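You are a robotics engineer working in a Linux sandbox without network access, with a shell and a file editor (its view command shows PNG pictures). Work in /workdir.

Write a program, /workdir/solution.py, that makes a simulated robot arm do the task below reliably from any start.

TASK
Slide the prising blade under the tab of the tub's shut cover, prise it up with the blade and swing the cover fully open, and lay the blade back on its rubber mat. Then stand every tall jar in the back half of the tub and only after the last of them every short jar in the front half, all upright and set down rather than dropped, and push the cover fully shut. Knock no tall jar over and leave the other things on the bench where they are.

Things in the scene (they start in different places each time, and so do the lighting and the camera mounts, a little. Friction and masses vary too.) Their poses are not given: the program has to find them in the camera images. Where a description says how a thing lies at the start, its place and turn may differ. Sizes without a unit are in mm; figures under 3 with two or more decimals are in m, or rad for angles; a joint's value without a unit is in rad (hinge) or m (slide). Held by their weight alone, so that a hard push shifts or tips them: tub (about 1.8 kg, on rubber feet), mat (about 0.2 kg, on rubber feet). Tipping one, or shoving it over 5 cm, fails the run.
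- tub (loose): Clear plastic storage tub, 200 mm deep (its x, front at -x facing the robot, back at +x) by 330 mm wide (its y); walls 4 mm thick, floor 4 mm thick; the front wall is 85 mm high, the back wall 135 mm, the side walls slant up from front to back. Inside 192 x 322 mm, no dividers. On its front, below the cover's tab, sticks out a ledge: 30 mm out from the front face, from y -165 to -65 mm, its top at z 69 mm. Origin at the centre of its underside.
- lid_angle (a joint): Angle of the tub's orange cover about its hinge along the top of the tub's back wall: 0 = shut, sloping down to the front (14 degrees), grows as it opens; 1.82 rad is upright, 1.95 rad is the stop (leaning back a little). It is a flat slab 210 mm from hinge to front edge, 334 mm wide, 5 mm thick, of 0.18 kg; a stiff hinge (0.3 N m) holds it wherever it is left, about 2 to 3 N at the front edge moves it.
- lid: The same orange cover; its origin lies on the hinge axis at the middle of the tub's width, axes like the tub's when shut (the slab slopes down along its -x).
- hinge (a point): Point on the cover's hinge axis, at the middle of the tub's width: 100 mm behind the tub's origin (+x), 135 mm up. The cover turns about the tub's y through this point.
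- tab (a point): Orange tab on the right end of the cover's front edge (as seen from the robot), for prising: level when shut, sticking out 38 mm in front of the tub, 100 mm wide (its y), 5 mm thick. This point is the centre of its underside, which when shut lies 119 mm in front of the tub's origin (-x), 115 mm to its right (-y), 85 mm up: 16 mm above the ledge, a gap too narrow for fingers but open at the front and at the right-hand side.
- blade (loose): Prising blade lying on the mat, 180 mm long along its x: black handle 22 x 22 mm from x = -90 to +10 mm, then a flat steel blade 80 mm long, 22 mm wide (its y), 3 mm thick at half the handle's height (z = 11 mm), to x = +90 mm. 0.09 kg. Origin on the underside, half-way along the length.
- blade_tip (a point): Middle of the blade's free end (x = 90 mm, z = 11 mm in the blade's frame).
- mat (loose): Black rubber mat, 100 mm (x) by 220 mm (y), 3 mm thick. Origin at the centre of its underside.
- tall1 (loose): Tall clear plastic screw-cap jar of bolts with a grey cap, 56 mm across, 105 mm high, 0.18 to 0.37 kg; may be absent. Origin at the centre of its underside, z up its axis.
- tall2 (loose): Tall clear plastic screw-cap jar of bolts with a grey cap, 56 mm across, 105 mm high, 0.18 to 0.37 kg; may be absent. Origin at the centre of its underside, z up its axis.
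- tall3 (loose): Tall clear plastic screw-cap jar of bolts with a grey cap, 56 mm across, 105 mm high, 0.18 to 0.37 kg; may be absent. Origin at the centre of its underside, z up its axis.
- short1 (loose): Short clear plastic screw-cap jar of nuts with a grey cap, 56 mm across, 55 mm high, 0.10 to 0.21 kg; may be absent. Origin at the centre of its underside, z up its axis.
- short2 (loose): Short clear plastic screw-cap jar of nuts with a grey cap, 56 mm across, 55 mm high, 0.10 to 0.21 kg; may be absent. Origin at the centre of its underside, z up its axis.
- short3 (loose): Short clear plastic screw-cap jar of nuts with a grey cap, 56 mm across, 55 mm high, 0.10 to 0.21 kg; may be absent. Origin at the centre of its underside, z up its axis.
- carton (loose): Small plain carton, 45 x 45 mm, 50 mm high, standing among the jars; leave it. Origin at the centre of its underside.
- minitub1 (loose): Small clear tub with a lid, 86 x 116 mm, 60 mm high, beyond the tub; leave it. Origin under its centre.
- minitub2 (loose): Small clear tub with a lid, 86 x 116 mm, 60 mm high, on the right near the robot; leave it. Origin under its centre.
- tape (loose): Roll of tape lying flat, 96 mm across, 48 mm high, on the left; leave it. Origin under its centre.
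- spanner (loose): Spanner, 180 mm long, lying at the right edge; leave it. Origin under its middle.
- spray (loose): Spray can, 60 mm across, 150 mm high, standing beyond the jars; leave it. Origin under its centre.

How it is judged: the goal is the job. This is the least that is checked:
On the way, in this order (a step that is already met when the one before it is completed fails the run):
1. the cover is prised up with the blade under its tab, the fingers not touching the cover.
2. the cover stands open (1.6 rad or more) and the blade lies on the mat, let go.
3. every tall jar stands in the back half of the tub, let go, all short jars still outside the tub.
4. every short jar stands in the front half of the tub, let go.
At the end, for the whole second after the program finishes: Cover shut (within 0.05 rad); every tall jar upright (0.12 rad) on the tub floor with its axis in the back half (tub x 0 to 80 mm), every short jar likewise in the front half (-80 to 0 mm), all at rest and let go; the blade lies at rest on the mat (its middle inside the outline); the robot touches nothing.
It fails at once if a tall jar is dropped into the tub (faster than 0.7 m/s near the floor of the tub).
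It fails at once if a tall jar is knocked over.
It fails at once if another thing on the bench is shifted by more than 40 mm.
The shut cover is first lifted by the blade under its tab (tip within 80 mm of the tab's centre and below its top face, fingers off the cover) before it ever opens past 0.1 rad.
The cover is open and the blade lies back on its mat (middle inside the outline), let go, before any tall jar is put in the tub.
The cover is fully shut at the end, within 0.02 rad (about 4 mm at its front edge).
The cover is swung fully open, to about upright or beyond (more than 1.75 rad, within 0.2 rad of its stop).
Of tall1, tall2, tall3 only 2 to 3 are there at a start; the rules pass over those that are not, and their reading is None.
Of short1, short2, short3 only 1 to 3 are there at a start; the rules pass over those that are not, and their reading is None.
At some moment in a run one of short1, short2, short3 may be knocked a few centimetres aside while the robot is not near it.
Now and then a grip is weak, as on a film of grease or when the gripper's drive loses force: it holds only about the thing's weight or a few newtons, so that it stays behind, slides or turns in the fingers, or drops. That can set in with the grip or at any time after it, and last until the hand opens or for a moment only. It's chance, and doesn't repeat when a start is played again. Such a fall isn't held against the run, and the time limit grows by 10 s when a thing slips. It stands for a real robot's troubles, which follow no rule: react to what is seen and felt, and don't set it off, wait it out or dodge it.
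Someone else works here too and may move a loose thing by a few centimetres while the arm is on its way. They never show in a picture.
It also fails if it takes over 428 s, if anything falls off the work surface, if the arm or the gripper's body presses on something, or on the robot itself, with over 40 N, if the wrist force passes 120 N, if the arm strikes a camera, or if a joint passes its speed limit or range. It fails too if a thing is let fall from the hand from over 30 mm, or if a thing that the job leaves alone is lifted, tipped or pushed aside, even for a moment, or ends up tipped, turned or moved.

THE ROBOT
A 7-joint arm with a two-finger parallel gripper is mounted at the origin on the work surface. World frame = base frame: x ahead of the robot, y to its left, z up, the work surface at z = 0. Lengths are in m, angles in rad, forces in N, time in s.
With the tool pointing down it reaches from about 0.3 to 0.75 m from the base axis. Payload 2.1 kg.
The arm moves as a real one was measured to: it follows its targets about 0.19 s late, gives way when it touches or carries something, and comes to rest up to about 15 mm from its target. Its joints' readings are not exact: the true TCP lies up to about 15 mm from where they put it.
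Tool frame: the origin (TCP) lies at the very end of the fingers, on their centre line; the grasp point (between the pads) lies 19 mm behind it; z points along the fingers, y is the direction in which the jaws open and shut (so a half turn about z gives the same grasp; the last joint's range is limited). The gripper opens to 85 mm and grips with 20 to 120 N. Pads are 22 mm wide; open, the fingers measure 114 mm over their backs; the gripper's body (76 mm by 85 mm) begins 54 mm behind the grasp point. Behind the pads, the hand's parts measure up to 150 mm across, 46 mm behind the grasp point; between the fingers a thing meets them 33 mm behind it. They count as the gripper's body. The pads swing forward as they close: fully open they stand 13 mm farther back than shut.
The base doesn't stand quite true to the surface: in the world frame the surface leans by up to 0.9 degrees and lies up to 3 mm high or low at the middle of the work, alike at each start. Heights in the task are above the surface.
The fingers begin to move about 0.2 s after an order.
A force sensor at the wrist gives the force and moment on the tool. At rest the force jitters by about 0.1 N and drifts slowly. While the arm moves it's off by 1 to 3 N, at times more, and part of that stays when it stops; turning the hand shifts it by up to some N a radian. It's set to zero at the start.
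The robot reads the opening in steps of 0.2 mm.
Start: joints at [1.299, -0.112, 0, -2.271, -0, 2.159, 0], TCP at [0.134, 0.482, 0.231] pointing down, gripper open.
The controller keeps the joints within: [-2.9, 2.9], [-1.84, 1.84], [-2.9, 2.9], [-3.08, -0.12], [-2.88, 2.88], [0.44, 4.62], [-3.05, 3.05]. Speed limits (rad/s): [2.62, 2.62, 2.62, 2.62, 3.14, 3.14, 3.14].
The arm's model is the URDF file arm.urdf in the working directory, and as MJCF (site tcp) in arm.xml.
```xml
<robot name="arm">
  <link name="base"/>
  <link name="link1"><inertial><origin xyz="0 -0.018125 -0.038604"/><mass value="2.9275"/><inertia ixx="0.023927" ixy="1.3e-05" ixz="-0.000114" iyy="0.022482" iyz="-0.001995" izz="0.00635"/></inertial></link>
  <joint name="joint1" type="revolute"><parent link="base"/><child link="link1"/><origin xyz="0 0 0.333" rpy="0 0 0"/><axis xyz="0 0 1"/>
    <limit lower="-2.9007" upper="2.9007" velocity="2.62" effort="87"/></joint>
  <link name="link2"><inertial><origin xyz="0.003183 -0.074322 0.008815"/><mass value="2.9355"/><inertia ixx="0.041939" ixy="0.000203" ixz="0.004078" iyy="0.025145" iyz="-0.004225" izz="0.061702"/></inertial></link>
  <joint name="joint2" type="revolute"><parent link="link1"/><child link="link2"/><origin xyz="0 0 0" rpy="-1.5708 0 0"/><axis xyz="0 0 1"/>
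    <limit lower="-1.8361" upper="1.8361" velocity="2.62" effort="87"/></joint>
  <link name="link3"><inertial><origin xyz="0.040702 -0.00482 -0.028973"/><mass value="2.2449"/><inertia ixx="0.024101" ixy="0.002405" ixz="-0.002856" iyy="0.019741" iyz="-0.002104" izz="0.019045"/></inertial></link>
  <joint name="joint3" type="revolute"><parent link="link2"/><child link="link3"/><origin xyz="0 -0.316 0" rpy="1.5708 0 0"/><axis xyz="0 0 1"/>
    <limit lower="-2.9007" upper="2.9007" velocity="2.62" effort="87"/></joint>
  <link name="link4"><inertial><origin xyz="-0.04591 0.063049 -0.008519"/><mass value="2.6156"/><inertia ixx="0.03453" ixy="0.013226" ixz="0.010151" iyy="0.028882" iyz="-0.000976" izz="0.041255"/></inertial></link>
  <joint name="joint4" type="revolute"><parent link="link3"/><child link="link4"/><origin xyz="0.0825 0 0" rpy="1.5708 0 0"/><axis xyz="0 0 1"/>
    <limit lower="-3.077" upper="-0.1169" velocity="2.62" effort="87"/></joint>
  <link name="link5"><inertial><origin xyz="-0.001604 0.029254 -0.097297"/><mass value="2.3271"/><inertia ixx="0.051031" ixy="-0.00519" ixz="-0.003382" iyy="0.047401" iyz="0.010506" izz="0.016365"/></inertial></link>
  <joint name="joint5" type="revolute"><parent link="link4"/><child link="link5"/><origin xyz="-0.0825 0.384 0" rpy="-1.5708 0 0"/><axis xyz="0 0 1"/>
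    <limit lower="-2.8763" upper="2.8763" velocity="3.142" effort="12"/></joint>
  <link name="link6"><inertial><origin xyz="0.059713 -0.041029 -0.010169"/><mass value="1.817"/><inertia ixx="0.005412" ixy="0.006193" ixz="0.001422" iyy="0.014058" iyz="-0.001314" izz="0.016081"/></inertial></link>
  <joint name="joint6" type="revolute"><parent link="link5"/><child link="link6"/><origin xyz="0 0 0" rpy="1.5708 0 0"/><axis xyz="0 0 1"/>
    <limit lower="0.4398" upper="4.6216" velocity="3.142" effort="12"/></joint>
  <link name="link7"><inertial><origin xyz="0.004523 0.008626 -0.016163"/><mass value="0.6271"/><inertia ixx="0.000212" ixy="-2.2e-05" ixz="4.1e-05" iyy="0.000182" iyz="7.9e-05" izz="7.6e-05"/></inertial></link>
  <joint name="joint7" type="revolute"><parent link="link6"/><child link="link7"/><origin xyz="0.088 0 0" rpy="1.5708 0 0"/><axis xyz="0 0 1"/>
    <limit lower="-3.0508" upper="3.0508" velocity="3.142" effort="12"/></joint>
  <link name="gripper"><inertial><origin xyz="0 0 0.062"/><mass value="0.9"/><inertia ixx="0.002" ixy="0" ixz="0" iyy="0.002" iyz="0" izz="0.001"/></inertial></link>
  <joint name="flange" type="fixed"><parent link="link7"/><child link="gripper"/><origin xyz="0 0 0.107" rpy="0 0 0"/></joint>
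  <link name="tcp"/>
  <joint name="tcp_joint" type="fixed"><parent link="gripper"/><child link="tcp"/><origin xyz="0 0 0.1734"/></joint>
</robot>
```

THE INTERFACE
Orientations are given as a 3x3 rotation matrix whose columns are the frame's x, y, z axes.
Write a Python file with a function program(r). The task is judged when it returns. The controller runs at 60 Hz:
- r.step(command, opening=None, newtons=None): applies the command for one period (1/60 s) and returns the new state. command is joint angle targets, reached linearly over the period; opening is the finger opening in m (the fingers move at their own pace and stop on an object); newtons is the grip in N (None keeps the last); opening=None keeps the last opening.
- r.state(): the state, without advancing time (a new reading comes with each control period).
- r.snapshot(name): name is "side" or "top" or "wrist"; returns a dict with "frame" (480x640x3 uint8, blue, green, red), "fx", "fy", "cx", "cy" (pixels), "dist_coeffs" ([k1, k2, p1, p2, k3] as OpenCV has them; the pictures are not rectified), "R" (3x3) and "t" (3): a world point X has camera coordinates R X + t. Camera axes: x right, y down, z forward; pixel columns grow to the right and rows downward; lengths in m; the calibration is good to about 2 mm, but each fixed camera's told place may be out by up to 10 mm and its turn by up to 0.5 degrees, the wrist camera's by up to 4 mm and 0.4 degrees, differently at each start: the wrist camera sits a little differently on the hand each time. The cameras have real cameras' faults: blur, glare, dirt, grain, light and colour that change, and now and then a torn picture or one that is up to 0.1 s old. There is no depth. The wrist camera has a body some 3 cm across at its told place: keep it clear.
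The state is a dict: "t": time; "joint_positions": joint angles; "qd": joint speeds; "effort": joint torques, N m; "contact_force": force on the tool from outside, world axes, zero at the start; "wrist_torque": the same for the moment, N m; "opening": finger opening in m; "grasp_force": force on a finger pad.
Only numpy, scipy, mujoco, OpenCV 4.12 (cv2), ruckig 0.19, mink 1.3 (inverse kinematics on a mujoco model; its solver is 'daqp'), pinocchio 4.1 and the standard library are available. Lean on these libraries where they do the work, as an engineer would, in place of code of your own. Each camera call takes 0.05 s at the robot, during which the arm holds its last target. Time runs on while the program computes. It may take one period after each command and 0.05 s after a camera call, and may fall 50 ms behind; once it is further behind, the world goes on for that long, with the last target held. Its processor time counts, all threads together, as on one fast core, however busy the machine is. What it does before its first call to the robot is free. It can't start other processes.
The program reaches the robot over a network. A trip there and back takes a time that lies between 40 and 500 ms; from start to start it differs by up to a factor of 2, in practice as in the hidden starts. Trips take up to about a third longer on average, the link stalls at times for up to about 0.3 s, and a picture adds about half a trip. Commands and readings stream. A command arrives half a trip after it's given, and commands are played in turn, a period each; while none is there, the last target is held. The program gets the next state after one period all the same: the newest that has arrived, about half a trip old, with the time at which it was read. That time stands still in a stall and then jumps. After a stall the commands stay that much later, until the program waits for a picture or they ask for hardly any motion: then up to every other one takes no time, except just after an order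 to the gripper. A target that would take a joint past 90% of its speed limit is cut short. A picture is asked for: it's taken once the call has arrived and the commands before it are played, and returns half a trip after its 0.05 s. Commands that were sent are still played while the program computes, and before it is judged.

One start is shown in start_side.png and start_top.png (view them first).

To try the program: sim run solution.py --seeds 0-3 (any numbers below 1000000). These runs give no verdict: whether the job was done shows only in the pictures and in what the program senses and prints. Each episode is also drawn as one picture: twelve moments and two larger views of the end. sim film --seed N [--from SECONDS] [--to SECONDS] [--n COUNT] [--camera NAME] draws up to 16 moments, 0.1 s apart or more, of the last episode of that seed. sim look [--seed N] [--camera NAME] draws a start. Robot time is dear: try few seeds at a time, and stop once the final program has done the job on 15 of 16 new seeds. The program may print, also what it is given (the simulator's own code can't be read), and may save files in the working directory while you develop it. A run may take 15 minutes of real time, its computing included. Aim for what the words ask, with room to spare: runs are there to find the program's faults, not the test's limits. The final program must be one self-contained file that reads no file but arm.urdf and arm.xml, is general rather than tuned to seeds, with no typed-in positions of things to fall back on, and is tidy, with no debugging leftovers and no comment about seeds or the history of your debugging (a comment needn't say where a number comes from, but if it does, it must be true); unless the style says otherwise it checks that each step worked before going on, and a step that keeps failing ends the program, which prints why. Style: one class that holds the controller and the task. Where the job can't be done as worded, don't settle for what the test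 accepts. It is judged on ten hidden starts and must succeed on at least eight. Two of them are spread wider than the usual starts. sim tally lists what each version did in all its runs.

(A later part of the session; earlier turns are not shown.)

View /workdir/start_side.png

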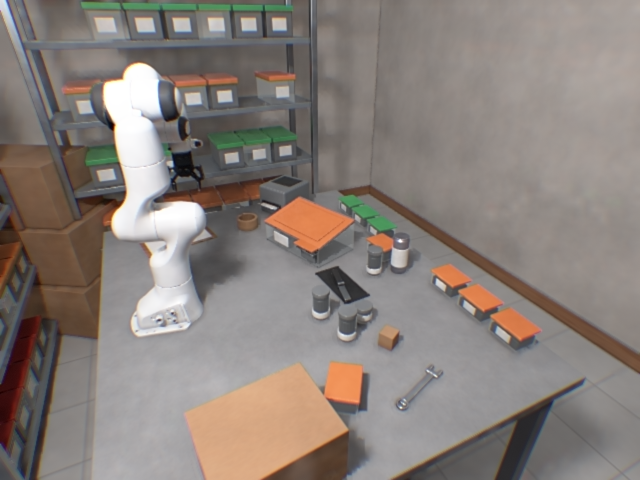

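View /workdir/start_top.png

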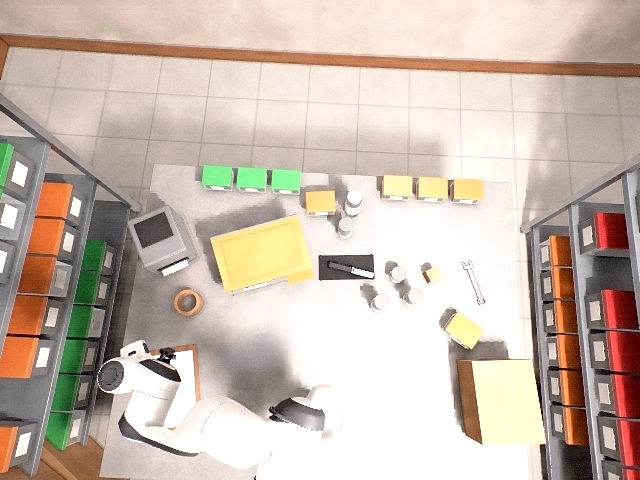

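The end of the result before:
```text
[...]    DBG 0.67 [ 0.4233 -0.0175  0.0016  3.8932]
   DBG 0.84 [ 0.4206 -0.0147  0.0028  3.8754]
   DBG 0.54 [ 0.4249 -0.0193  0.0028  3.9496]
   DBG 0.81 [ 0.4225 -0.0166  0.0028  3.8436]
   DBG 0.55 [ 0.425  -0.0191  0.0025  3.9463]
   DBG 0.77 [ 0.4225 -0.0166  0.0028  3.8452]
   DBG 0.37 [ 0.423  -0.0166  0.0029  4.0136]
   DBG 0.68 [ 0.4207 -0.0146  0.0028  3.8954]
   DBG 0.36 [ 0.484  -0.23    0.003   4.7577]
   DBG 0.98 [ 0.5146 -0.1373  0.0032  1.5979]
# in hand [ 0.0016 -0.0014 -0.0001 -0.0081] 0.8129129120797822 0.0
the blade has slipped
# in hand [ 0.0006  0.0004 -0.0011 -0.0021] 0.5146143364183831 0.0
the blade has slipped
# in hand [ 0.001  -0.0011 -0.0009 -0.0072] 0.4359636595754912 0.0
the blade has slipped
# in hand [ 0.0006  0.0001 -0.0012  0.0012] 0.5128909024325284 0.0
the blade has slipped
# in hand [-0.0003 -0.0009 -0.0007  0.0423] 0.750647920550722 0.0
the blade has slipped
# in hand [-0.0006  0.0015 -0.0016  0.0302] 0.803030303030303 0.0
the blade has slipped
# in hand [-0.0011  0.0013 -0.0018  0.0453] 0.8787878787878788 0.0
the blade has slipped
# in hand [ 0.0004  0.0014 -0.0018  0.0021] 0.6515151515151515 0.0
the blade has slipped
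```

```bash
cd /workdir && python - <<'E'
s=open('solution.py').read()
def rep(a,b,n=1):
    global s
    assert s.count(a)==n,(a,s.count(a))
    s=s.replace(a,b)
rep("        print('   DBG',round(support,2),pose)\n","")
rep('''    best = (0.5, None, FLAT_BLADE)
    for shape in (FLAT_BLADE, BLADE_ON_EDGE):''','''    best = (0, None, FLAT_BLADE)
    for shape in shapes:''')
rep("        if support > best[0]:","        if support > max(best[0], 0.5 if shape is FLAT_BLADE else 0.72):")
rep("def find_blade(views, near, half):","def find_blade(views, near, half, shapes=(FLAT_BLADE, BLADE_ON_EDGE)):")
rep("find_blade([self.look()], self.blade, 0.04)","find_blade([self.look()], self.blade, 0.04, [self.blade_shape])")
rep("{TALL: 0, SHORT: 0}","{TALL: 2, SHORT: 1}")
open('solution.py','w').write(s)
E
cd dev; cat > t13.py <<'E'
from off import *
T,V,P=replay(13)
for h in (SHORT,TALL):
  for tilt in (GRIP_TILT[h],.3,.45):
    ok=[]
    for r in np.arange(.2,.92,.01):
        c=np.array([r*np.cos(-.4),r*np.sin(-.4),h]); p=hand_pose(T.grasp_point(c,h,-.4,tilt),-.4,tilt)
        if T.reachable(p) and T.reachable(at_height(p,.22)): ok.append(r)
    print(h,tilt,min(ok),max(ok))
import glob
R=[]
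for k in range(13,34):
    try: T,V,P=replay(k)
    except Exception as e: continue
    R+= [(c.height,round(float(np.hypot(*c.centre[:2])),2)) for c in T.jars()]
print(sorted(set(R)))
E
python t13.py
```

```text
0.055 0.0 0.3200000000000001 0.7800000000000005
0.055 0.3 0.38000000000000017 0.8600000000000005
0.055 0.45 0.4100000000000002 0.9000000000000006
0.105 0.15 0.36000000000000015 0.8200000000000005
0.105 0.3 0.3900000000000002 0.8600000000000005
0.105 0.45 0.4200000000000002 0.9000000000000006
[(0.055, 0.53), (0.055, 0.54), (0.055, 0.57), (0.055, 0.6), (0.055, 0.62), (0.055, 0.63), (0.055, 0.64), (0.055, 0.65), (0.055, 0.66), (0.055, 0.67), (0.055, 0.68), (0.055, 0.7), (0.055, 0.71), (0.055, 0.72), (0.105, 0.43), (0.105, 0.44), (0.105, 0.45), (0.105, 0.46), (0.105, 0.47), (0.105, 0.48), (0.105, 0.56), (0.105, 0.58), (0.105, 0.59), (0.105, 0.6), (0.105, 0.63), (0.105, 0.64), (0.105, 0.66), (0.105, 0.67), (0.105, 0.68), (0.105, 0.69), (0.105, 0.7), (0.105, 0.71), (0.105, 0.72)]
```

```bash
cd /workdir && cp solution.py dev/debug_version.py && python - <<'E'
import re
s=open('solution.py').read()
def rep(a,b,n=1):
    global s
    assert s.count(a)==n,(a,s.count(a))
    s=s.replace(a,b)
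s=re.sub(r'^ *self\.say\(f"# .*\n','',s,flags=re.M)
rep("        self.residual = np.median(np.abs(errors(x)))/0.3\n","        self.set_calibration(x[:15])\n        for view in views:\n            self.aim(view)\n")
rep("        self.values = values\n","")
rep("values, (self.tub, self.mat, *centres) =","_, (self.tub, self.mat, *centres) =")
rep("# The arm as a joint spring plus a spring at the flange; rounded values that agree with its logged torques.\nDT = 1 / 60\n",
    "DT = 1 / 60\n\n# The arm, modelled as a spring and damper in each joint and at the flange, with joint friction.\n")
rep("JAR_RANGE = 0.79","JAR_RANGE = 0.81")
rep('''        raise RuntimeError("a jar stands out of reach")

    def choose_grasp(self, jar):
        grasp = self.best_grasp(jar)
        return grasp if grasp[2] > 0.005 else max(grasp, self.best_grasp(jar, lean=True), key=lambda g: g[2])
''','''        return None, OPEN, -1.0

    def choose_grasp(self, jar):
        grasp = self.best_grasp(jar)
        if grasp[2] < 0.005:
            grasp = max(grasp, self.best_grasp(jar, lean=True), key=lambda g: g[2])
        if grasp[0] is None:
            raise RuntimeError("a jar stands out of reach")
        return grasp
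''')
rep("With lean, a hemmed-in jar may be taken at a tilt","With lean, a far or hemmed-in jar may be taken at a tilt")
# outlines for calibration
rep('''        def mat_outline(pose, _):
            return placed(pose, MAT_EDGES)

        def shut_outline(pose, view):
            return cover_outline(pose, 0, view)

        def cap_outline(pose, _):
            return CAP_EDGES + pose[:3]

''','')
rep('''def hand_clearance(''','''def shut_outline(tub, view):
    return cover_outline(tub, 0, view)


def mat_outline(mat, _):
    return placed(mat, MAT_EDGES)


def cap_outline(cap, _):
    return CAP_EDGES + cap[:3]


def hand_clearance(''')
rep('''            for view in views:
                fit, support = fit_outline([view], outline, pose, (0.01, 0.01, 0.005, 0.02), (12, 5, 3) if index < 2 else (5, 3), index == 0)
                if support > 0.5:
                    sightings.append((index, find_edges(view, outline(fit, view), 2, index == 0), local(fit, outline(fit, view))))
''','''            orange, reaches = outline is shut_outline, (5, 3) if outline is cap_outline else (12, 5, 3)
            for view in views:
                fit, support = fit_outline([view], outline, pose, (0.01, 0.01, 0.005, 0.02), reaches, orange)
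                if support > 0.5:
                    seen = outline(fit, view)
                    sightings.append((index, find_edges(view, seen, 2, orange), local(fit, seen)))
''')
rep('''        fits = [fit_outline([view], lambda p, _: placed(p, MAT_EDGES), start, (0.01, 0.01, 0.003, 0.05), (12, 5, 2), least_visible=0.55)
''','''        fits = [fit_outline([view], mat_outline, start, (0.01, 0.01, 0.003, 0.05), (12, 5, 2), least_visible=0.55)
''')
rep("fit_outline(views, lambda p, _: CAP_EDGES + p, [","fit_outline(views, cap_outline, [")
rep('''    return SimpleNamespace(K=K, frame=frame, image=image, valid=valid,''','''    return SimpleNamespace(K=K, image=image, valid=valid,''')
rep('''            touched = self.move((at_height(release, min(0.016, self.pose_at(self.goal)[2])), 0.04), (release - (0, 0, 0.012, 0, 0), CREEP),
                                stop=self.feeler(UP, 2.0), learn=False)
''','''            near = at_height(release, min(0.016, self.pose_at(self.goal)[2]))
            self.move((near, 0.04), (raised(release, -0.012), CREEP), stop=self.feeler(UP, 2.0), learn=False)
''')
rep('''def edges(corners''','''def raised(pose, dz):
    return at_height(pose, pose[2] + dz)


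def edges(corners''')
s=re.sub(r'(\w+|arc\[0\]|self\.pose_at\(self\.goal\)) \+ \(0, 0, ([\w.]+), 0, 0\)',r'raised(\1, \2)',s)
s=re.sub(r'(\w+) - \(0, 0, ([\w.]+), 0, 0\)',r'raised(\1, -\2)',s)
rep('''                    self.stowed.append(jar)
''','''                    self.stowed.append(jar)
                    self.say(f"a {NAMES[height]} jar stands at x {centre[0]:.3f}, y {centre[1]:.3f} in the tub")
''')
rep("""{'tall' if height == TALL else 'short'}""","{NAMES[height]}")
rep("CAN_HEIGHT = 0.150\n",'NAMES = {TALL: "tall", SHORT: "short"}\nCAN_HEIGHT = 0.150\n')
rep('''        raise RuntimeError("the cover could not be opened''','''        raise RuntimeError("the cover could not be opened''')
rep('''            if self.cover_angle < FULLY_OPEN:
                tried = self.prise()
            else:
                tried = False
                self.rise(0.1)
''','''            if self.cover_angle < FULLY_OPEN:
                tried = self.prise()
            else:
                tried = False
                self.rise(0.1)
''')
rep('''            if self.cover_angle >= FULLY_OPEN and np.all(np.abs(local(self.mat, self.blade[:3])[:2]) < (0.035, 0.07)):
                return
''','''            if self.cover_angle >= FULLY_OPEN and np.all(np.abs(local(self.mat, self.blade[:3])[:2]) < (0.035, 0.07)):
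                self.say("the cover is open and the blade lies on its mat")
                return
''')
rep('''            if not self.pick_blade():
''','''            if self.blade_shape is BLADE_ON_EDGE and self.cover_angle < 0.1:
                raise RuntimeError("the blade has fallen on its side and does not fit under the tab")
            if not self.pick_blade():
''')
open('solution.py','w').write(s)
E
awk 'length>120{print FILENAME": "FNR": "$0}' solution.py; grep -n "(0, 0, [a-z0-9.]*, 0, 0)" solution.py; python -m pyflakes solution.py 2>&1 | head
```

```text
solution.py: 156:                            whole=np.concatenate([sides, edges(steel[1:3], 0.001), collar, edges(HANDLE_CORNERS, 0.005)]))
solution.py: 164: COVER_CORNERS = np.array([(0.099, -0.168, 0.135), (0.099, 0.168, 0.135), (-0.103, 0.168, 0.084), (-0.103, -0.065, 0.084),
solution.py: 232:     left = [(0, 480), (0, 395), (130 + du, 372 - dv), (205 + du, 308 - dv), (258 + du, 308 - dv), (262 + du, 420), (300 + du, 450)]
solution.py: 403:     return best_pose(grid, np.arange(-0.9, 1.5, 0.04), lambda yaw: correlate(red, area_kernel(grid, COVER_CORNERS, yaw, 4)))
solution.py: 436:         pose, support = fit_outline(views, lambda p, _: placed(p, shape.whole), start, (0.005, 0.005, 0.001, 0.05), (5, 3, 2))
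solution.py: 503:                                    (0.01, 0.01, 0.0005, 0.03, 0.005 if angle_known else 0.05), (12, 8, 4, 3), True, 0.08)
solution.py: 743:         self.mount = (self.told_mount[0] + values[9:12], Rotation.from_rotvec(values[12:15]).as_matrix() @ self.told_mount[1])
solution.py: 777:             return np.concatenate(off + [0.5 * pad_match.weight * tempered(misses(pad_match, pad_outline(0, pads)), 2), (x - prior) / spread])
solution.py: 845:         tub = [TUB_RIM, swung(COVER_EDGES[:, 0], self.cover_angle)] + [CAP_EDGES[:, 0] + cap.centre for cap in self.stowed]
solution.py: 846:         caps = [ring(0.032 if cap.height == CAN_HEIGHT else JAR_RADIUS)[:, 0] + cap.centre for cap in self.caps if cap is not ignore]
solution.py: 897:                 stations = [(bearing(self.mat) + turn, radius, 0.40, 0.0, 0.0) for turn, radius in ((0, 0.56), (0.2, 0.44), (0.4, 0.54))]
solution.py: 906:             if self.blade is not None and np.abs(placed(self.blade, BLADE_TIP) - placed(known, BLADE_TIP)).max() < 0.025:
solution.py: 922:                                   + [(0.038 + 2 * y, side * y) for y in (0.008, 0.014, 0.020) for side in (1, -1)], key=merit)
solution.py: 928:         if self.move((at_height(grasp, 0.04), 0.09), (grasp, SLOW), stop=self.feeler(UP, 6)) and self.tool()[0][2] > 0.014:
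solution.py: 974:         self.move((self.blade_pose(on_tab + 0.03 * UP, slant), MEDIUM), (self.blade_pose(on_tab + 0.012 * UP, slant), SLOW))
solution.py: 976:         touched = self.move((self.blade_pose(on_tab - 0.012 * UP, slant), CREEP), stop=self.feeler(UP, 2.0), learn=False)
solution.py: 978:         self.move((self.blade_pose(on_tab + 0.016 * UP, slant), SLOW), (self.blade_pose(PRISE_POINT - RUN_UP + 0.03 * UP, slant), 0.08))
solution.py: 1008:         arc = [swung(PRISE_POINT + (np.interp(a, (0.15, 0.5), (0, 0.008)), 0, 0), a) for a in np.linspace(start, COVER_STOP + 0.03, 28)]
solution.py: 1046:             self.blade = max((np.r_[placed(self.mat, (x, y, MAT_TOP)), self.mat[3] + turn] for turn in (np.pi / 2, -np.pi / 2)
solution.py: 1121:                     merit = min(room, opening / 2 - JAR_RADIUS + 0.002) + 0.5 * room - 0.0005 * abs(turn) - 0.004 * abs(tilt)
solution.py: 1156:             if np.linalg.norm(jar.centre - expected) > 0.01 or hand_clearance(grasp, self.opening, self.obstacles(grasp, jar)) < room - 0.003:
solution.py: 1163:             if self.move((at_height(grasp, jar.height + 0.035), 0.15 if room > 0.01 else 0.07), stop=self.feeler(UP, 5)):
solution.py: 1196:             jar_room = [np.linalg.norm(obstacles[:, :2] - (centre + k * shift)[:2], axis=1).min(initial=1) for k in (0.5, 1)]
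solution.py: 1252:             hangs_low = short_by < GRIP_DEPTH[height] + 0.004 and (abs(short_by - last_short_by) < 0.004 or self.grip_is_weak())
solution.py: 1321:             jar, before = max(jars, key=lambda jar: self.in_tub(jar.centre) + self.best_grasp(jar)[2]), self.count(height)
solution.py: 1340:             return self.over_tub(HINGE + rot_y(slope) @ (-0.180, 0.0, 0.007 + off), np.interp(slope, (0.6, 1.6), (0, tilt)))
solution.py: 1352:                 self.move(*[(pose(a, 0.011 * abs(np.sin(a - SLOPE))), 0.11) for a in np.linspace(self.cover_angle, 0.12, 20)], learn=False)
```

```bash
cd /workdir && python - <<'E'
s=open('solution.py').read()
def rep(a,b,n=1):
    global s
    assert s.count(a)==n,(a,s.count(a))
    s=s.replace(a,b)
rep('''    return SimpleNamespace(steel=steel, held=np.concatenate([sides[sides[:, 0, 0] < 0.065], collar]),
                           whole=np.concatenate([sides, edges(steel[1:3], 0.001), collar, edges(HANDLE_CORNERS, 0.005)]))
''','''    whole = np.concatenate([sides, edges(steel[1:3], 0.001), collar, edges(HANDLE_CORNERS, 0.005)])
    return SimpleNamespace(steel=steel, whole=whole, held=np.concatenate([sides[sides[:, 0, 0] < 0.065], collar]))
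''')
rep('''(-0.103, 0.168, 0.084), (-0.103, -0.065, 0.084),
                          (-0.138, -0.065, 0.085), (-0.138, -0.165, 0.085), (-0.103, -0.168, 0.084)])''','''(-0.103, 0.168, 0.084),
                          (-0.103, -0.065, 0.084), (-0.138, -0.065, 0.085), (-0.138, -0.165, 0.085),
                          (-0.103, -0.168, 0.084)])''')
rep("(258 + du, 308 - dv), (262 + du, 420)","(258 + du, 308 - dv),\n            (262 + du, 420)")
rep("np.arange(-0.9, 1.5, 0.04), lambda yaw","np.arange(-0.9, 1.5, 0.04),\n                     lambda yaw")
rep("placed(p, shape.whole), start, (0.005","placed(p, shape.whole), start,\n                                    (0.005")
rep('''        fit, support = fit_outline([view], lambda p, _: cover_outline(p[:4], p[4], view), guess,
                                   (0.01, 0.01, 0.0005, 0.03, 0.005 if angle_known else 0.05), (12, 8, 4, 3), True, 0.08)
''','''        fit, support = fit_outline([view], lambda p, _: cover_outline(p[:4], p[4], view), guess, spread,
                                   (12, 8, 4, 3), orange=True, least_visible=0.08)
''')
rep('''    fits = []
    for guess''','''    fits, spread = [], (0.01, 0.01, 0.0005, 0.03, 0.005 if angle_known else 0.05)
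    for guess''')
rep("values[9:12], Rotation.from","values[9:12],\n                      Rotation.from")
rep('''            return np.concatenate(off + [0.5 * pad_match.weight * tempered(misses(pad_match, pad_outline(0, pads)), 2), (x - prior) / spread])
''','''            off.append(0.5 * pad_match.weight * tempered(misses(pad_match, pad_outline(0, pads)), 2))
            return np.concatenate(off + [(x - prior) / spread])
''')
rep("self.cover_angle)] + [CAP_EDGES[:, 0] + cap","self.cover_angle)]\n        tub += [CAP_EDGES[:, 0] + cap")
rep("[:, 0] + cap.centre for cap in self.caps if cap is not ignore]","[:, 0] + cap.centre\n                for cap in self.caps if cap is not ignore]")
rep("0.40, 0.0, 0.0) for turn, radius","0.40, 0.0, 0.0)\n                            for turn, radius")
rep('''            if self.blade is not None and np.abs(placed(self.blade, BLADE_TIP) - placed(known, BLADE_TIP)).max() < 0.025:
''','''            known_tip = placed(known, BLADE_TIP)
            if self.blade is not None and np.abs(placed(self.blade, BLADE_TIP) - known_tip).max() < 0.025:
''')
rep('''        self.opening, aside = max([(0.054, 0), (0.046, 0), (0.038, 0)]
                                  + [(0.038 + 2 * y, side * y) for y in (0.008, 0.014, 0.020) for side in (1, -1)], key=merit)
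''','''        off_centre = [(0.038 + 2 * y, side * y) for y in (0.008, 0.014, 0.020) for side in (1, -1)]
        self.opening, aside = max([(0.054, 0), (0.046, 0), (0.038, 0)] + off_centre, key=merit)
''')
rep('''        if self.move((at_height(grasp, 0.04), 0.09), (grasp, SLOW), stop=self.feeler(UP, 6)) and self.tool()[0][2] > 0.014:
''','''        touched = self.move((at_height(grasp, 0.04), 0.09), (grasp, SLOW), stop=self.feeler(UP, 6))
        if touched and self.tool()[0][2] > 0.014:
''')
a=s.index("        on_tab = PRISE_POINT"); b=s.index("        if not touched or abs(error)")
s=s[:a]+'''        on_tab = PRISE_POINT + (-0.008, 0, 0.0145)
        pose = self.blade_pose(on_tab, slant)
        self.move((raised(pose, 0.03), MEDIUM), (raised(pose, 0.012), SLOW))
        self.settle(0.002)
        touched = self.move((raised(pose, -0.012), CREEP), stop=self.feeler(UP, 2.0), learn=False)
        error = self.tip_in_tub()[2] - on_tab[2]
        self.move((raised(pose, 0.016), SLOW), (self.blade_pose(PRISE_POINT - RUN_UP + 0.03 * UP, slant), 0.08))
'''+s[b:]
rep("0, 0), a) for a in np.linspace(start","0, 0), a)\n               for a in np.linspace(start")
rep('''self.mat[3] + turn] for turn in (np.pi / 2, -np.pi / 2)
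                              for x in (0, -0.02, 0.02) for y in (0, -0.02, 0.02)), key=merit)''','''self.mat[3] + turn]
                              for turn in (np.pi / 2, -np.pi / 2) for x in (0, -0.02, 0.02) for y in (0, -0.02, 0.02)),
                             key=merit)''')
rep('''+ 0.5 * room - 0.0005 * abs(turn) - 0.004 * abs(tilt)
                    options.append((merit, pose''','''+ 0.5 * room
                    options.append((merit - 0.0005 * abs(turn) - 0.004 * abs(tilt), pose''')
rep('''            if np.linalg.norm(jar.centre - expected) > 0.01 or hand_clearance(grasp, self.opening, self.obstacles(grasp, jar)) < room - 0.003:
''','''            tighter = hand_clearance(grasp, self.opening, self.obstacles(grasp, jar)) < room - 0.003
            if tighter or np.linalg.norm(jar.centre - expected) > 0.01:
''')
rep('''            if self.move((at_height(grasp, jar.height + 0.035), 0.15 if room > 0.01 else 0.07), stop''','''            speed = 0.15 if room > 0.01 else 0.07
            if self.move((at_height(grasp, jar.height + 0.035), speed), stop''')
rep(".min(initial=1) for k in (0.5, 1)]",".min(initial=1)\n                        for k in (0.5, 1)]")
rep('''            # Stopped early twice at one height with the tub measured in between, the jar hangs low in the fingers.
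            hangs_low = short_by < GRIP_DEPTH[height] + 0.004 and (abs(short_by - last_short_by) < 0.004 or self.grip_is_weak())
''','''            # Stopped early with a weak grip, or twice at one height, the jar has slid down in the fingers.
            slid = self.grip_is_weak() or abs(short_by - last_short_by) < 0.004
            hangs_low = slid and short_by < GRIP_DEPTH[height] + 0.004
''')
rep('''            jar, before = max(jars, key=lambda jar: self.in_tub(jar.centre) + self.best_grasp(jar)[2]), self.count(height)
''','''            before = self.count(height)
            jar = max(jars, key=lambda cap: self.in_tub(cap.centre) + self.best_grasp(cap)[2])
''')
rep('''            return self.over_tub(HINGE + rot_y(slope) @ (-0.180, 0.0, 0.007 + off), np.interp''','''            point = HINGE + rot_y(slope) @ (-0.180, 0.0, 0.007 + off)
            return self.over_tub(point, np.interp''')
rep('''                self.move(*[(pose(a, 0.011 * abs(np.sin(a - SLOPE))), 0.11) for a in np.linspace(self.cover_angle, 0.12, 20)], learn=False)
''','''                arc = [pose(a, 0.011 * abs(np.sin(a - SLOPE))) for a in np.linspace(self.cover_angle, 0.12, 20)]
                self.move(*[(p, 0.11) for p in arc], learn=False)
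''')
open('solution.py','w').write(s)
E
awk 'length>120{print FILENAME": "FNR": "$0}' solution.py; sed -n 515,545p solution.py; sed -n 780,1385p solution.py
```

```text

class TubTask:
    def __init__(self, robot):
        self.robot = robot
        self.model = mujoco.MjModel.from_xml_path("arm.xml")
        self.data = mujoco.MjData(self.model)
        self.configuration = mink.Configuration(self.model)
        self.reach_task = mink.FrameTask("tcp", "site", position_cost=1.0, orientation_cost=0.5, lm_damping=0.01)
        self.posture_task = mink.PostureTask(self.model, cost=[0, 0, 0.03, 0, 0, 0, 0])
        self.posture_task.set_target(np.zeros(7))
        self.limits = [mink.ConfigurationLimit(self.model, min_distance_from_limits=0.07)]
        self.shoulder = self.model.body_pos[1].copy()
        self.bench = make_grid((0.45, 0.0), np.array([0.45, 0.70]), 0.005)
        self.jar_area = make_grid((0.50, -0.25), 0.38, 0.002)

        self.state = robot.state()
        self.goal = np.array(self.state["joint_positions"])
        self.recent_goals = deque([self.goal], maxlen=60)
        self.delay = 0.5
        self.friction_sign = np.zeros(7)
        self.trim = np.zeros(7)
        self.weight = 0.0
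        self.opening, self.newtons = OPEN, 60
        self.told_mount = self.mount = None

        self.tub = self.mat = self.blade = self.tip = None
        self.blade_shape = FLAT_BLADE
        self.cover_angle = 0.0
        self.caps, self.clutter = [], np.zeros((0, 3))
        self.stowed = []
        self.least_count = {TALL: 2, SHORT: 1}
            poses = poses_of(x)
            off = [0.3 * m.weight * tempered(misses(m, placed(poses[i], shape)), 2) for i, m, shape in sightings]
            off.append(0.5 * pad_match.weight * tempered(misses(pad_match, pad_outline(0, pads)), 2))
            return np.concatenate(off + [(x - prior) / spread])

        prior = np.r_[np.zeros(15), np.ravel([pose[[0, 1, 3]] for _, pose in things])]
        spread = np.r_[[0.012] * 6, 0.004, 0.01, 0.01, [0.002] * 3, [0.004] * 3, [0.02, 0.02, 0.05] * len(things)]
        x = least_squares(errors, np.r_[values, prior[15:]], x_scale=spread, max_nfev=12).x
        self.set_calibration(x[:15])
        for view in views:
            self.aim(view)
        return x[:15], poses_of(x)

    # ------------------------------------------------------------ what is where

    def survey(self):
        self.look()
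        self.move((at_height(self.pose_at(), 0.36), FAST))
        self.study(self.tour(SURVEY))

    def study(self, views):
        """Finds everything in the survey's views and calibrates on it."""
        self.tub, self.mat = find_tub(views, self.bench), find_mat(views, self.bench)
        if self.mat is None:
            raise RuntimeError("the mat was not found")
        things = [(shut_outline, self.tub), (mat_outline, self.mat)]
        values, (self.tub, self.mat) = self.calibrate(views, things, np.zeros(15))
        self.note_caps(find_caps(views, self.jar_area, (SHORT, TALL, CAN_HEIGHT)))
        things = [(shut_outline, self.tub), (mat_outline, self.mat)]
        things += [(cap_outline, np.r_[cap.centre[:2], cap.height, 0]) for cap in self.jars()]
        _, (self.tub, self.mat, *centres) = self.calibrate(views, things, values)
        for cap, centre in zip(self.jars(), centres):
            cap.centre = centre[:3]
        if max(fit_outline([view], shut_outline, self.tub, [0.001] * 4, (3,), orange=True)[1] for view in views) < 0.6:
            raise RuntimeError("the tub was not found")
        clutter = find_clutter(views, make_grid((0.45, -0.1), np.array([0.45, 0.6]), 0.003))
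        self.clutter = clutter[np.any(np.abs(local(self.tub, clutter)[:, :2]) > (0.17, 0.2), axis=1)]
        self.blade, self.blade_shape = find_blade(views, self.mat, 0.08)
        self.say(f"found {len(self.jars(TALL))} tall and {len(self.jars(SHORT))} short jars")

    def jars(self, height=None):
        """The jars that are not yet stowed."""
        return [cap for cap in self.caps if cap.height in ((height,) if height else (TALL, SHORT))]

    def count(self, height):
        return sum(cap.height == height for cap in self.stowed)

    def expect_jars(self, height, unseen=0):
        """Notes how many jars there are, so that one that has slipped away is not overlooked."""
        known = self.count(height) + len(self.jars(height)) + unseen
        self.least_count[height] = max(self.least_count[height], min(known, len(SLOTS[height])))

    def note_caps(self, seen):
        """Takes freshly seen caps in place of what was known of the same spots."""
        def apart(cap, centres):
            return all(np.linalg.norm((cap.centre - centre)[:2]) > 0.045 for centre in centres)

        stowed = [placed(self.tub, cap.centre) for cap in self.stowed]
        cans = [cap.centre for cap in self.caps if cap.height == CAN_HEIGHT]
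        seen = [cap for cap in seen
                if apart(cap, stowed + cans) and (cap.height == CAN_HEIGHT or np.hypot(*cap.centre[:2]) < JAR_RANGE)]
        self.caps = seen + [cap for cap in self.caps if apart(cap, [c.centre for c in seen])]

    def sweep(self):
        """Looks over the bench again for jars."""
        self.opening = OPEN
        self.rise(0.26)
        self.note_caps(find_caps(self.tour(SWEEP), self.jar_area, (SHORT, TALL)))

    def obstacles(self, near, ignore=None):
        """Points (x, y, height) on everything around a place."""
        tub = [TUB_RIM, swung(COVER_EDGES[:, 0], self.cover_angle)]
        tub += [CAP_EDGES[:, 0] + cap.centre for cap in self.stowed]
        caps = [ring(0.032 if cap.height == CAN_HEIGHT else JAR_RADIUS)[:, 0] + cap.centre
                for cap in self.caps if cap is not ignore]
        points = np.concatenate([self.clutter, placed(self.tub, np.concatenate(tub))] + caps)
        return points[np.linalg.norm(points[:, :2] - near[:2], axis=1) < 0.16]

    def over_tub(self, point, tilt=0.0):
        return hand_pose(placed(self.tub, point), self.tub[3], tilt)

    def rise(self, z):
        here = self.pose_at(self.goal)
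        if here[2] < z - 0.005:
            self.move((at_height(here, z), 0.2))

    def measure_tub(self, view, angle_known=True):
        """Updates the tub's pose and the cover's angle from a view; tells whether that worked."""
        found = find_cover(view, self.tub, self.cover_angle, angle_known)
        if found:
            if np.linalg.norm((found[0] - self.tub)[:2]) > 0.01:
                self.say("the tub has been moved")
            self.tub, self.cover_angle = found[0], self.cover_angle if angle_known else found[1]
        return bool(found)

    def inspect_cover(self, expected):
        """Looks down on the tub to measure its pose and its cover's angle."""
        self.opening, self.cover_angle = OPEN, expected
        for x, y in ((-0.02, 0.0), (-0.04, -0.04), (0.0, 0.04)):
            pose = self.over_tub((x, y, 0.44), 0.25) if expected > 0.5 else self.over_tub((x - 0.03, y, 0.42), 0.08)
            self.move((at_height(self.pose_at(self.goal), 0.42), FAST), (pose, FAST))
            if self.measure_tub(self.look(), angle_known=False):
                self.say(f"the cover stands at {self.cover_angle:.2f} rad")
                return
        raise RuntimeError("the cover cannot be made out")

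    def measure_mat(self, view):
        mat = find_mat([view], make_grid(self.mat, 0.2, 0.004))
        if mat is not None:
            self.mat = mat

    # ------------------------------------------------------------ the blade

    @staticmethod
    def blade_grasp(blade):
        """The hand pose that holds a blade by its handle, the camera over the steel."""
        return hand_pose(placed(blade, BLADE_GRIP), blade[3] + np.pi)

    def spot_blade(self):
        """Finds the blade from straight above it, searching the bench if it is not where it was."""
        self.opening = OPEN
        self.rise(0.19)
        for _ in range(TRIES):
            if self.blade is None:
                self.rise(0.3)
                stations = [(bearing(self.mat) + turn, radius, 0.40, 0.0, 0.0)
                            for turn, radius in ((0, 0.56), (0.2, 0.44), (0.4, 0.54))]
                self.blade, _ = find_blade(self.tour(stations), (self.mat + self.tub) / 2, 0.3)
                continue
            known = self.blade
            pose = hand_pose(placed(known, (0.0, 0, 0.19)), known[3] + np.pi)
            self.move((at_height(pose, max(pose[2], self.pose_at(self.goal)[2] - 0.05)), FAST), (pose, FAST))
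            view = self.look()
            self.measure_mat(view)
            self.blade, self.blade_shape = find_blade([view], known, 0.08)
            known_tip = placed(known, BLADE_TIP)
            if self.blade is not None and np.abs(placed(self.blade, BLADE_TIP) - known_tip).max() < 0.025:
                return
        raise RuntimeError("the blade cannot be found")

    def pick_blade(self):
        """Grips the blade and lifts it a little; tells whether it is in the hand."""
        def merit(way):
            opening, aside = way
            pose = self.blade_grasp(shifted(aside))
            return min(hand_clearance(pose, opening, self.obstacles(pose)), 0.010) + 0.05 * opening - 0.3 * abs(aside)

        def shifted(aside):
            return np.r_[placed(self.blade, (0, aside, 0)), self.blade[3]]

        # Next to a tall thing the hand comes down off centre, and the closing fingers draw the blade over.
        off_centre = [(0.038 + 2 * y, side * y) for y in (0.008, 0.014, 0.020) for side in (1, -1)]
        self.opening, aside = max([(0.054, 0), (0.046, 0), (0.038, 0)] + off_centre, key=merit)
        grasp = self.blade_grasp(shifted(aside))
        self.move((at_height(grasp, 0.13), 0.2), (at_height(grasp, 0.07), MEDIUM), stop=self.feeler(UP, 6))
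        close, _ = find_blade([self.look()], self.blade, 0.04, [self.blade_shape])
        if close is not None and np.linalg.norm(close[:2] - self.blade[:2]) > 0.011:
            return False
        touched = self.move((at_height(grasp, 0.04), 0.09), (grasp, SLOW), stop=self.feeler(UP, 6))
        if touched and self.tool()[0][2] > 0.014:
            return False
        self.grip(0, FIRM_GRIP)
        if not self.holds(BLADE_WIDTH):
            self.grip(0.05)
            return False
        self.blade, self.weight = shifted(aside), BLADE_WEIGHT
        self.move((at_height(grasp, 0.025), SLOW), stop=self.grip_is_weak)
        return True

    def blade_is_firm(self, view):
        """Whether the blade still sits in the fingers as it was gripped."""
        def outline(p, _):
            return (((self.blade_shape.held - BLADE_GRIP) @ rot_y(p[3]).T + p[:3]) * (-1, 1, -1)) @ axes.T + point

        point, axes = self.tool(view.q)
        plain = SimpleNamespace(**{**vars(view), "valid": np.ones_like(view.valid)})
        fit, support = fit_outline([plain], outline, np.zeros(4), (0.004, 0.002, 0.002, 0.04), (14, 6, 3))
        firm = (self.holds(BLADE_WIDTH) and not self.grip_is_weak()
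                and support > 0.5 and abs(fit[0]) < 0.006 and abs(fit[3]) < 0.12)
        if not firm:
            self.say("the blade has slipped")
        return firm

    def blade_pose(self, tip_point, slant):
        """The hand pose that puts the blade's tip at a point of the tub's frame, slanting in from the right."""
        yaw = self.tub[3] + slant + np.pi
        return hand_pose(placed(self.tub, tip_point) - hand_axes(yaw, 0) @ self.tip, yaw)

    def tip_in_tub(self):
        point, axes = self.tool()
        return local(self.tub, point + axes @ self.tip)

    def best_slant(self, under):
        """The angle to come in at that is within reach and leaves the hand most room."""
        def merit(slant):
            poses = [self.blade_pose(p, slant) for p in (under - RUN_UP, under, swung(PRISE_POINT, COVER_STOP))]
            if not all(map(self.reachable, poses)):
                return slant - 10
            return min(hand_clearance(p, BLADE_WIDTH, self.obstacles(p)) for p in poses[:2]) - 0.01 * abs(slant - 0.6)

        return max(np.arange(0.3, 1.45, 0.1), key=merit)

    def feel_tab(self, slant):
        """Touches the top of the shut cover's tab with the tip, to learn how high the tip really is."""
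        on_tab = PRISE_POINT + (-0.008, 0, 0.0145)
        pose = self.blade_pose(on_tab, slant)
        self.move((raised(pose, 0.03), MEDIUM), (raised(pose, 0.012), SLOW))
        self.settle(0.002)
        touched = self.move((raised(pose, -0.012), CREEP), stop=self.feeler(UP, 2.0), learn=False)
        error = self.tip_in_tub()[2] - on_tab[2]
        self.move((raised(pose, 0.016), SLOW), (self.blade_pose(PRISE_POINT - RUN_UP + 0.03 * UP, slant), 0.08))
        if not touched or abs(error) > 0.010:
            return False
        self.tip = self.tip + (0, 0, error)
        return True

    def slide_under(self, under, slant):
        """Slides the tip under the tab. With the cover shut it goes on until it feels the tub's front wall."""
        shut = self.cover_angle < 0.04
        self.move((self.blade_pose(under - RUN_UP + 0.07 * UP, slant), FAST))
        if shut and not self.feel_tab(slant):
            return False
        if self.move((self.blade_pose(under - RUN_UP, slant), SLOW), stop=self.feeler(UP, 3.0)):
            return False
        self.settle()
        legs = [(self.blade_pose(under, slant), 0.035)]
        if shut:
            legs.append((self.blade_pose(under + (0.016, 0, 0), slant), CREEP))
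        stopped = self.move(*legs, stop=self.feeler(-rot_z(self.tub[3])[:, 0], 2.5))
        beyond_wall = self.tip_in_tub()[0] + 0.011 * np.sin(slant) + 0.100
        if shut and stopped and abs(beyond_wall) < 0.007:
            self.tub[:3] += beyond_wall * rot_z(self.tub[3])[:, 0]
            return True
        if not shut and not stopped:
            return True
        self.move((self.blade_pose(under - RUN_UP, slant), SLOW))
        return False

    def swing_cover(self, start, slant):
        """Lifts the tip round the hinge, taking the cover to its stop, unless the blade slips."""
        arc = [swung(PRISE_POINT + (np.interp(a, (0.15, 0.5), (0, 0.008)), 0, 0), a)
               for a in np.linspace(start, COVER_STOP + 0.03, 28)]
        for part, speed in ((arc[:5], SLOW), (arc[5:16], 0.10), (arc[16:], 0.09)):
            pushed = self.move(*[(self.blade_pose(p, slant), speed) for p in part], stop=self.overload(7), learn=False)
            if not self.blade_is_firm(self.look(BLADE_SHADE)) or pushed:
                break
        self.move((self.pose_at(self.goal) - np.r_[0.07 * rot_z(self.tub[3])[:, 0], 0, 0], MEDIUM))

    def prise(self):
        """Opens the cover with the held blade; tells whether the cover may have moved."""
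        if not self.blade_is_firm(self.look(BLADE_SHADE)):
            return False
        start = max(self.cover_angle - 0.12, 0)
        under = swung(PRISE_POINT, start)
        for x, y in ((-0.205, 0.0), (-0.225, -0.04), (-0.195, 0.03)):
            self.tip = (BLADE_TIP - BLADE_GRIP) * (-1, 1, -1)
            self.rise(0.18)
            self.move((self.blade_pose((x, y, max(0.26, under[2] + 0.06)), 1.5), FAST))
< truncated lines 290-343 >
...    """Opens the cover with the blade and leaves the blade on its mat."""
        self.spot_blade()
        for _ in range(TRIES + 3):
            if self.blade_shape is BLADE_ON_EDGE and self.cover_angle < 0.1:
                raise RuntimeError("the blade has fallen on its side and does not fit under the tab")
            if not self.pick_blade():
                self.say("the blade was missed")
                self.spot_blade()
                continue
            if self.cover_angle < FULLY_OPEN:
                tried = self.prise()
            else:
                tried = False
                self.rise(0.1)
            self.lay_blade()
            self.spot_blade()
            if tried:
                self.inspect_cover(COVER_STOP)
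                self.move((self.over_tub((-0.06, -0.2, 0.32)), FAST))
            if self.cover_angle >= FULLY_OPEN and np.all(np.abs(local(self.mat, self.blade[:3])[:2]) < (0.035, 0.07)):
                self.say("the cover is open and the blade lies on its mat")
                return
            if tried:
                self.spot_blade()
        raise RuntimeError("the cover could not be opened and the blade laid back")

    # ------------------------------------------------------------ the jars

    @staticmethod
    def grasp_point(cap_centre, height, yaw, tilt):
        """Where the TCP is when the pads are on a jar's axis."""
        return cap_centre + (PAD_CENTRE - GRIP_DEPTH[height]) * UP + PAD_CENTRE * hand_axes(yaw, tilt)[:, 2]

    def best_grasp(self, jar, lean=False):
        """The hand pose and opening that take a jar with most room to spare, and that room.

        With lean, a far or hemmed-in jar may be taken at a tilt with which it cannot go into the tub."""
        obstacles, options = self.obstacles(jar.centre, jar), []
        for tilt in (-0.45, -0.3, 0.3, 0.45) if lean else (GRIP_TILT[jar.height],):
            for turn in np.arange(-2.4, 2.41, 0.15):
                yaw = bearing(jar.centre) + turn
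                pose = hand_pose(self.grasp_point(jar.centre, jar.height, yaw, tilt), yaw, tilt)
                for opening in (0.084, 0.076, 0.069, 0.064):
                    room = min(hand_clearance(pose, opening, obstacles), 0.018)
                    merit = min(room, opening / 2 - JAR_RADIUS + 0.002) + 0.5 * room
                    options.append((merit - 0.0005 * abs(turn) - 0.004 * abs(tilt), pose, opening, room))
        for _, pose, opening, room in sorted(options, key=lambda option: -option[0]):
            if self.reachable(pose) and self.reachable(at_height(pose, 0.22)):
                return pose, opening, room
        return None, OPEN, -1.0

    def choose_grasp(self, jar):
        grasp = self.best_grasp(jar)
        if grasp[2] < 0.005:
            grasp = max(grasp, self.best_grasp(jar, lean=True), key=lambda g: g[2])
        if grasp[0] is None:
            raise RuntimeError("a jar stands out of reach")
        return grasp

    def spot_jar(self, jar, view, reach):
        """Finds a jar again, and notes its neighbours; None if it is gone."""
        seen = find_caps([view], make_grid(jar.centre, reach + 0.035, 0.0015), (SHORT, TALL))
        if not any(np.linalg.norm(cap.centre - jar.centre) < 0.045 for cap in seen):
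            faint = find_caps([view], make_grid(jar.centre, 0.04, 0.0015), (jar.height,), least_merit=0.8)
            seen += [cap for cap in faint if np.linalg.norm(cap.centre - jar.centre) < 0.006]
        self.caps = [cap for cap in self.caps if cap is not jar]
        self.note_caps(seen)
        same = [cap for cap in self.jars(jar.height) if any(cap is c for c in seen)]
        return min(same, key=lambda cap: np.linalg.norm(cap.centre - jar.centre), default=None)

    def pick_jar(self, jar):
        """Grips a jar; returns the hand pose, or None if that failed."""
        grasp, self.opening, room = self.choose_grasp(jar)
        self.move((at_height(grasp, 0.22), FAST), (at_height(grasp, HOVER), FAST))
        for _ in range(3):
            expected = jar.centre
            jar = self.spot_jar(jar, self.look(), 0.11)
            if jar is None:
                return None
            tighter = hand_clearance(grasp, self.opening, self.obstacles(grasp, jar)) < room - 0.003
            if tighter or np.linalg.norm(jar.centre - expected) > 0.01:
                grasp, self.opening, room = self.choose_grasp(jar)
                self.move((at_height(grasp, HOVER), FAST))
                continue
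            grasp[:3] += jar.centre - expected
            if room < -0.002:
                raise RuntimeError("a jar cannot be taken without pushing its neighbours")
            speed = 0.15 if room > 0.01 else 0.07
            if self.move((at_height(grasp, jar.height + 0.035), speed), stop=self.feeler(UP, 5)):
                return None
            self.settle(0.002)
            close = find_caps([self.look()], make_grid(jar.centre, 0.04, 0.001), (jar.height,), least_merit=0.7)
            if close and np.linalg.norm((close[0].centre - jar.centre)[:2]) < 0.005:
                break
            self.move((at_height(grasp, HOVER), 0.2))
        else:
            return None
        if self.move((grasp, 0.07), stop=self.feeler(UP, 5)):
            self.say("the fingers met something")
            return None
        opening = self.opening
        self.grip(0, FIRM_GRIP)
        if self.holds(JAR_WIDTH):
            self.weight = JAR_WEIGHT[jar.height]
            lift = [(raised(grasp, z), speed) for z, speed in ((0.015, SLOW), (0.05, MEDIUM), (CARRY_HEIGHT, 0.2))]
            if not self.move(*lift[:3 if grasp[4] == GRIP_TILT[jar.height] else 1], stop=self.grip_is_weak):
                self.caps = [cap for cap in self.caps if cap is not jar]
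                return grasp
            if self.holds(JAR_WIDTH):
                near = at_height(grasp, min(grasp[2] + 0.04, self.pose_at(self.goal)[2]))
                self.move((near, MEDIUM), (grasp, SLOW), stop=self.feeler(UP, 4), learn=False)
            else:
                self.expect_jars(jar.height)
        self.say("the grip on the jar is no good")
        self.weight = 0
        self.grip(opening)
        return None

    def draw_out_jar(self, height, grasp):
        """Sets the held jar down again a little way off, where the hand can take it upright."""
        def merit(shift):
            jar_room = [np.linalg.norm(obstacles[:, :2] - (centre + k * shift)[:2], axis=1).min(initial=1)
                        for k in (0.5, 1)]
            hand_room = min(hand_clearance(grasp + np.r_[k * shift, 0, 0], 0.068, obstacles) for k in (0.5, 1))
            return min(hand_room, min(jar_room) - JAR_RADIUS, 0.006) * 10 + jar_room[1] - 0.2 * (shift @ centre)

        centre = grasp[:3] - self.grasp_point(np.zeros(3), height, *grasp[3:])
        obstacles = np.concatenate([self.obstacles(centre), placed(self.blade, self.blade_shape.whole[:, 0])])
        shift = max(ring(0.04)[::3, 0], key=merit)
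        down = grasp + np.r_[shift, 0, 0]
        self.move((raised(down, 0.015), SLOW))
        self.move((raised(down, -0.012), CREEP), stop=self.feeler(UP, 4.0), learn=False)
        self.let_go_of_jar()
        self.caps.append(SimpleNamespace(centre=centre + shift, height=height))
        self.say("a hemmed-in jar was drawn out")

    def let_go_of_jar(self):
        self.weight = 0
        self.grip(0.066)
        here = self.pose_at(self.goal)
        self.move((raised(here, 0.04), 0.07), (at_height(here, max(HOVER, here[2] + 0.05)), 0.2))

    def carry_jar(self, grasp):
        """Brings the held jar over the tub."""
        way_in = [(self.over_tub((-0.04, -0.26, grasp[2] + CARRY_HEIGHT), grasp[4]), FAST),
                  (self.over_tub((-0.04, -0.1, 0.22), 0.2), FAST)]
        self.move(*([] if self.in_tub(grasp) else way_in), (self.over_tub(*TUB_VIEWS[0]), 0.2))

    def view_tub(self, views, shade=None):
        """Measures the open tub from the first of some viewpoints that shows it well; returns that view."""
        for point, tilt in views:
            pose = self.over_tub(point, tilt)
            if np.abs(pose - self.pose_at(self.goal)).max() > 0.005:
                self.move((pose, 0.2))
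            view = self.look(shade)
            if self.measure_tub(view):
                return view
        raise RuntimeError("the tub cannot be made out")

    def set_down_jar(self, height, grasp):
        """Stands the held jar in a free place of its half; returns that place, or None if the jar is lost."""
        def room(slot):
            return min([np.linalg.norm(cap.centre[:2] - slot) for cap in self.stowed] + [0.07])

        (x, y), tilt, last_short_by = max(SLOTS[height], key=room), grasp[4], 0.0
        for _ in range(TRIES):
            self.view_tub(TUB_VIEWS, JAR_SHADE)
            if not self.holds(JAR_WIDTH):
                return None
            release = self.over_tub(self.grasp_point(np.array([x, y, TUB_FLOOR + height]), height, 0, tilt), tilt)
            self.move((raised(release, 0.14), 0.2))
            self.settle(0.002)
            lifted, jammed = self.feeler(UP, 4.0), self.overload(8.0)
            if not self.move((raised(release, 0.045), 0.11), (raised(release, 0.010), SLOW),
                             stop=lambda: lifted() or jammed() or not self.holds(JAR_WIDTH)):
                self.move((raised(release, -0.015), CREEP), stop=lifted, learn=False)
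            short_by = self.tool()[0][2] - release[2]
            # Stopped early with a weak grip, or twice at one height, the jar has slid down in the fingers.
            slid = self.grip_is_weak() or abs(short_by - last_short_by) < 0.004
            hangs_low = slid and short_by < GRIP_DEPTH[height] + 0.004
            if short_by < 0.010 or hangs_low or not self.holds(JAR_WIDTH):
                self.let_go_of_jar()
                return np.array([x, y])
            self.say("the jar met something on its way down")
            last_short_by = short_by
            self.move((raised(release, 0.16), MEDIUM))
        raise RuntimeError("a jar cannot be set down in the tub")

    def check_stowed(self, height, slot):
        """Looks for the jar just set down. If it stands off its place, it is noted to be taken again."""
        self.opening = OPEN
        spot = placed(self.tub, (*slot, 0))
        for x in (-0.01, -0.03):
            view = self.view_tub([((x, y, 0.31), 0.27) for y in (0.0, 0.03, -0.03)])
            caps = find_caps([view], make_grid(spot, 0.06, 0.0015), (height,), TUB_FLOOR, least_merit=0.75)
            caps = [cap for cap in caps if np.linalg.norm((cap.centre - spot)[:2]) < 0.025]
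            if caps:
                jar, centre = caps[0], local(self.tub, caps[0].centre)
                if np.all(np.abs(centre[:2] - slot) < (0.014, 0.009)):
                    jar.centre = centre
                    self.stowed.append(jar)
                    self.say(f"a {NAMES[height]} jar stands at x {centre[0]:.3f}, y {centre[1]:.3f} in the tub")
                else:
                    self.say("the jar stands off its place")
                    self.caps.append(jar)
                return True
        return False

    def search_tub(self, height):
        """Looks in and around the tub for a jar that has slipped from the fingers."""
        self.weight, self.opening = 0, OPEN
        self.rise(0.24)
        views = [self.view_tub([((x, y, 0.34), 0.24), ((x, 0, 0.34), 0.3)]) for x, y in ((0.0, 0.03), (-0.04, -0.03))]
        self.note_caps(find_caps(views, make_grid(self.tub, 0.25, 0.002), (height,), TUB_FLOOR / 2))

    def stow_jar(self, jar):
        grasp = self.pick_jar(jar)
        if grasp is None:
            return
        if grasp[4] != GRIP_TILT[jar.height]:
            self.draw_out_jar(jar.height, grasp)
            return
        self.carry_jar(grasp)
        slot = self.set_down_jar(jar.height, grasp)
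        if slot is None or not self.check_stowed(jar.height, slot):
            self.say("the jar was lost")
            self.expect_jars(jar.height, unseen=1)
            self.search_tub(jar.height)

    def in_tub(self, point):
        return np.all(np.abs(local(self.tub, point[:3])[:2]) < (0.10, 0.165))

    def leave_tub(self):
        if self.in_tub(self.tool()[0]):
            self.move((self.over_tub((-0.04, -0.2, 0.27)), FAST))

    def stow(self, height):
        """Stows all jars of one height, the easiest to reach first."""
        failures, swept = 0, False
        while self.count(height) < len(SLOTS[height]):
            jars = self.jars(height)
            if not jars and swept:
                break
            if not jars:
                self.leave_tub()
                self.sweep()
                swept = True
                continue
            before = self.count(height)
            jar = max(jars, key=lambda cap: self.in_tub(cap.centre) + self.best_grasp(cap)[2])
            if not self.in_tub(jar.centre):
                self.leave_tub()
            self.stow_jar(jar)
            self.rise(HOVER)
            if self.count(height) == before:
                failures, swept = failures + 1, False
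            if failures > TRIES + 2:
                raise RuntimeError("stowing a jar keeps failing")
        if self.count(height) < self.least_count[height]:
            raise RuntimeError("a jar has slipped from the fingers and is nowhere to be seen standing")
        self.say(f"{self.count(height)} {NAMES[height]} jars are stowed")

    # ------------------------------------------------------------ shutting

    def shut_cover(self):
        """Hooks the closed fingers behind the cover, draws it forward and presses it down."""
        def pose(angle, off):
            slope = angle - SLOPE
            point = HINGE + rot_y(slope) @ (-0.180, 0.0, 0.007 + off)
            return self.over_tub(point, np.interp(slope, (0.6, 1.6), (0, tilt)))

        self.inspect_cover(self.cover_angle)
        for _ in range(TRIES):
            for tilt in (0.2, 0.3, 0.4, 0.5, 0.6):
                behind = pose(self.cover_angle, 0.035)
                if self.reachable(at_height(behind, 0.39)):
                    break
            self.grip(0, 40)
            self.move((at_height(behind, 0.39), FAST))
            gap = None
            if not self.move((behind, MEDIUM), stop=self.feeler(UP, 5)):
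                arc = [pose(a, 0.011 * abs(np.sin(a - SLOPE))) for a in np.linspace(self.cover_angle, 0.12, 20)]
                self.move(*[(p, 0.11) for p in arc], learn=False)
                shut = pose(0, 0)
                if self.move((raised(shut, -0.04), 0.025), stop=self.feeler(UP, 10), learn=False):
                    gap = self.tool()[0][2] - shut[2]
                self.cover_angle = 0.0
            self.inspect_cover(self.cover_angle)
            if gap is not None and gap < 0.005 and self.cover_angle < 0.04:
                return
        raise RuntimeError("the cover does not shut")

    def run(self):
        try:
            self.survey()
```

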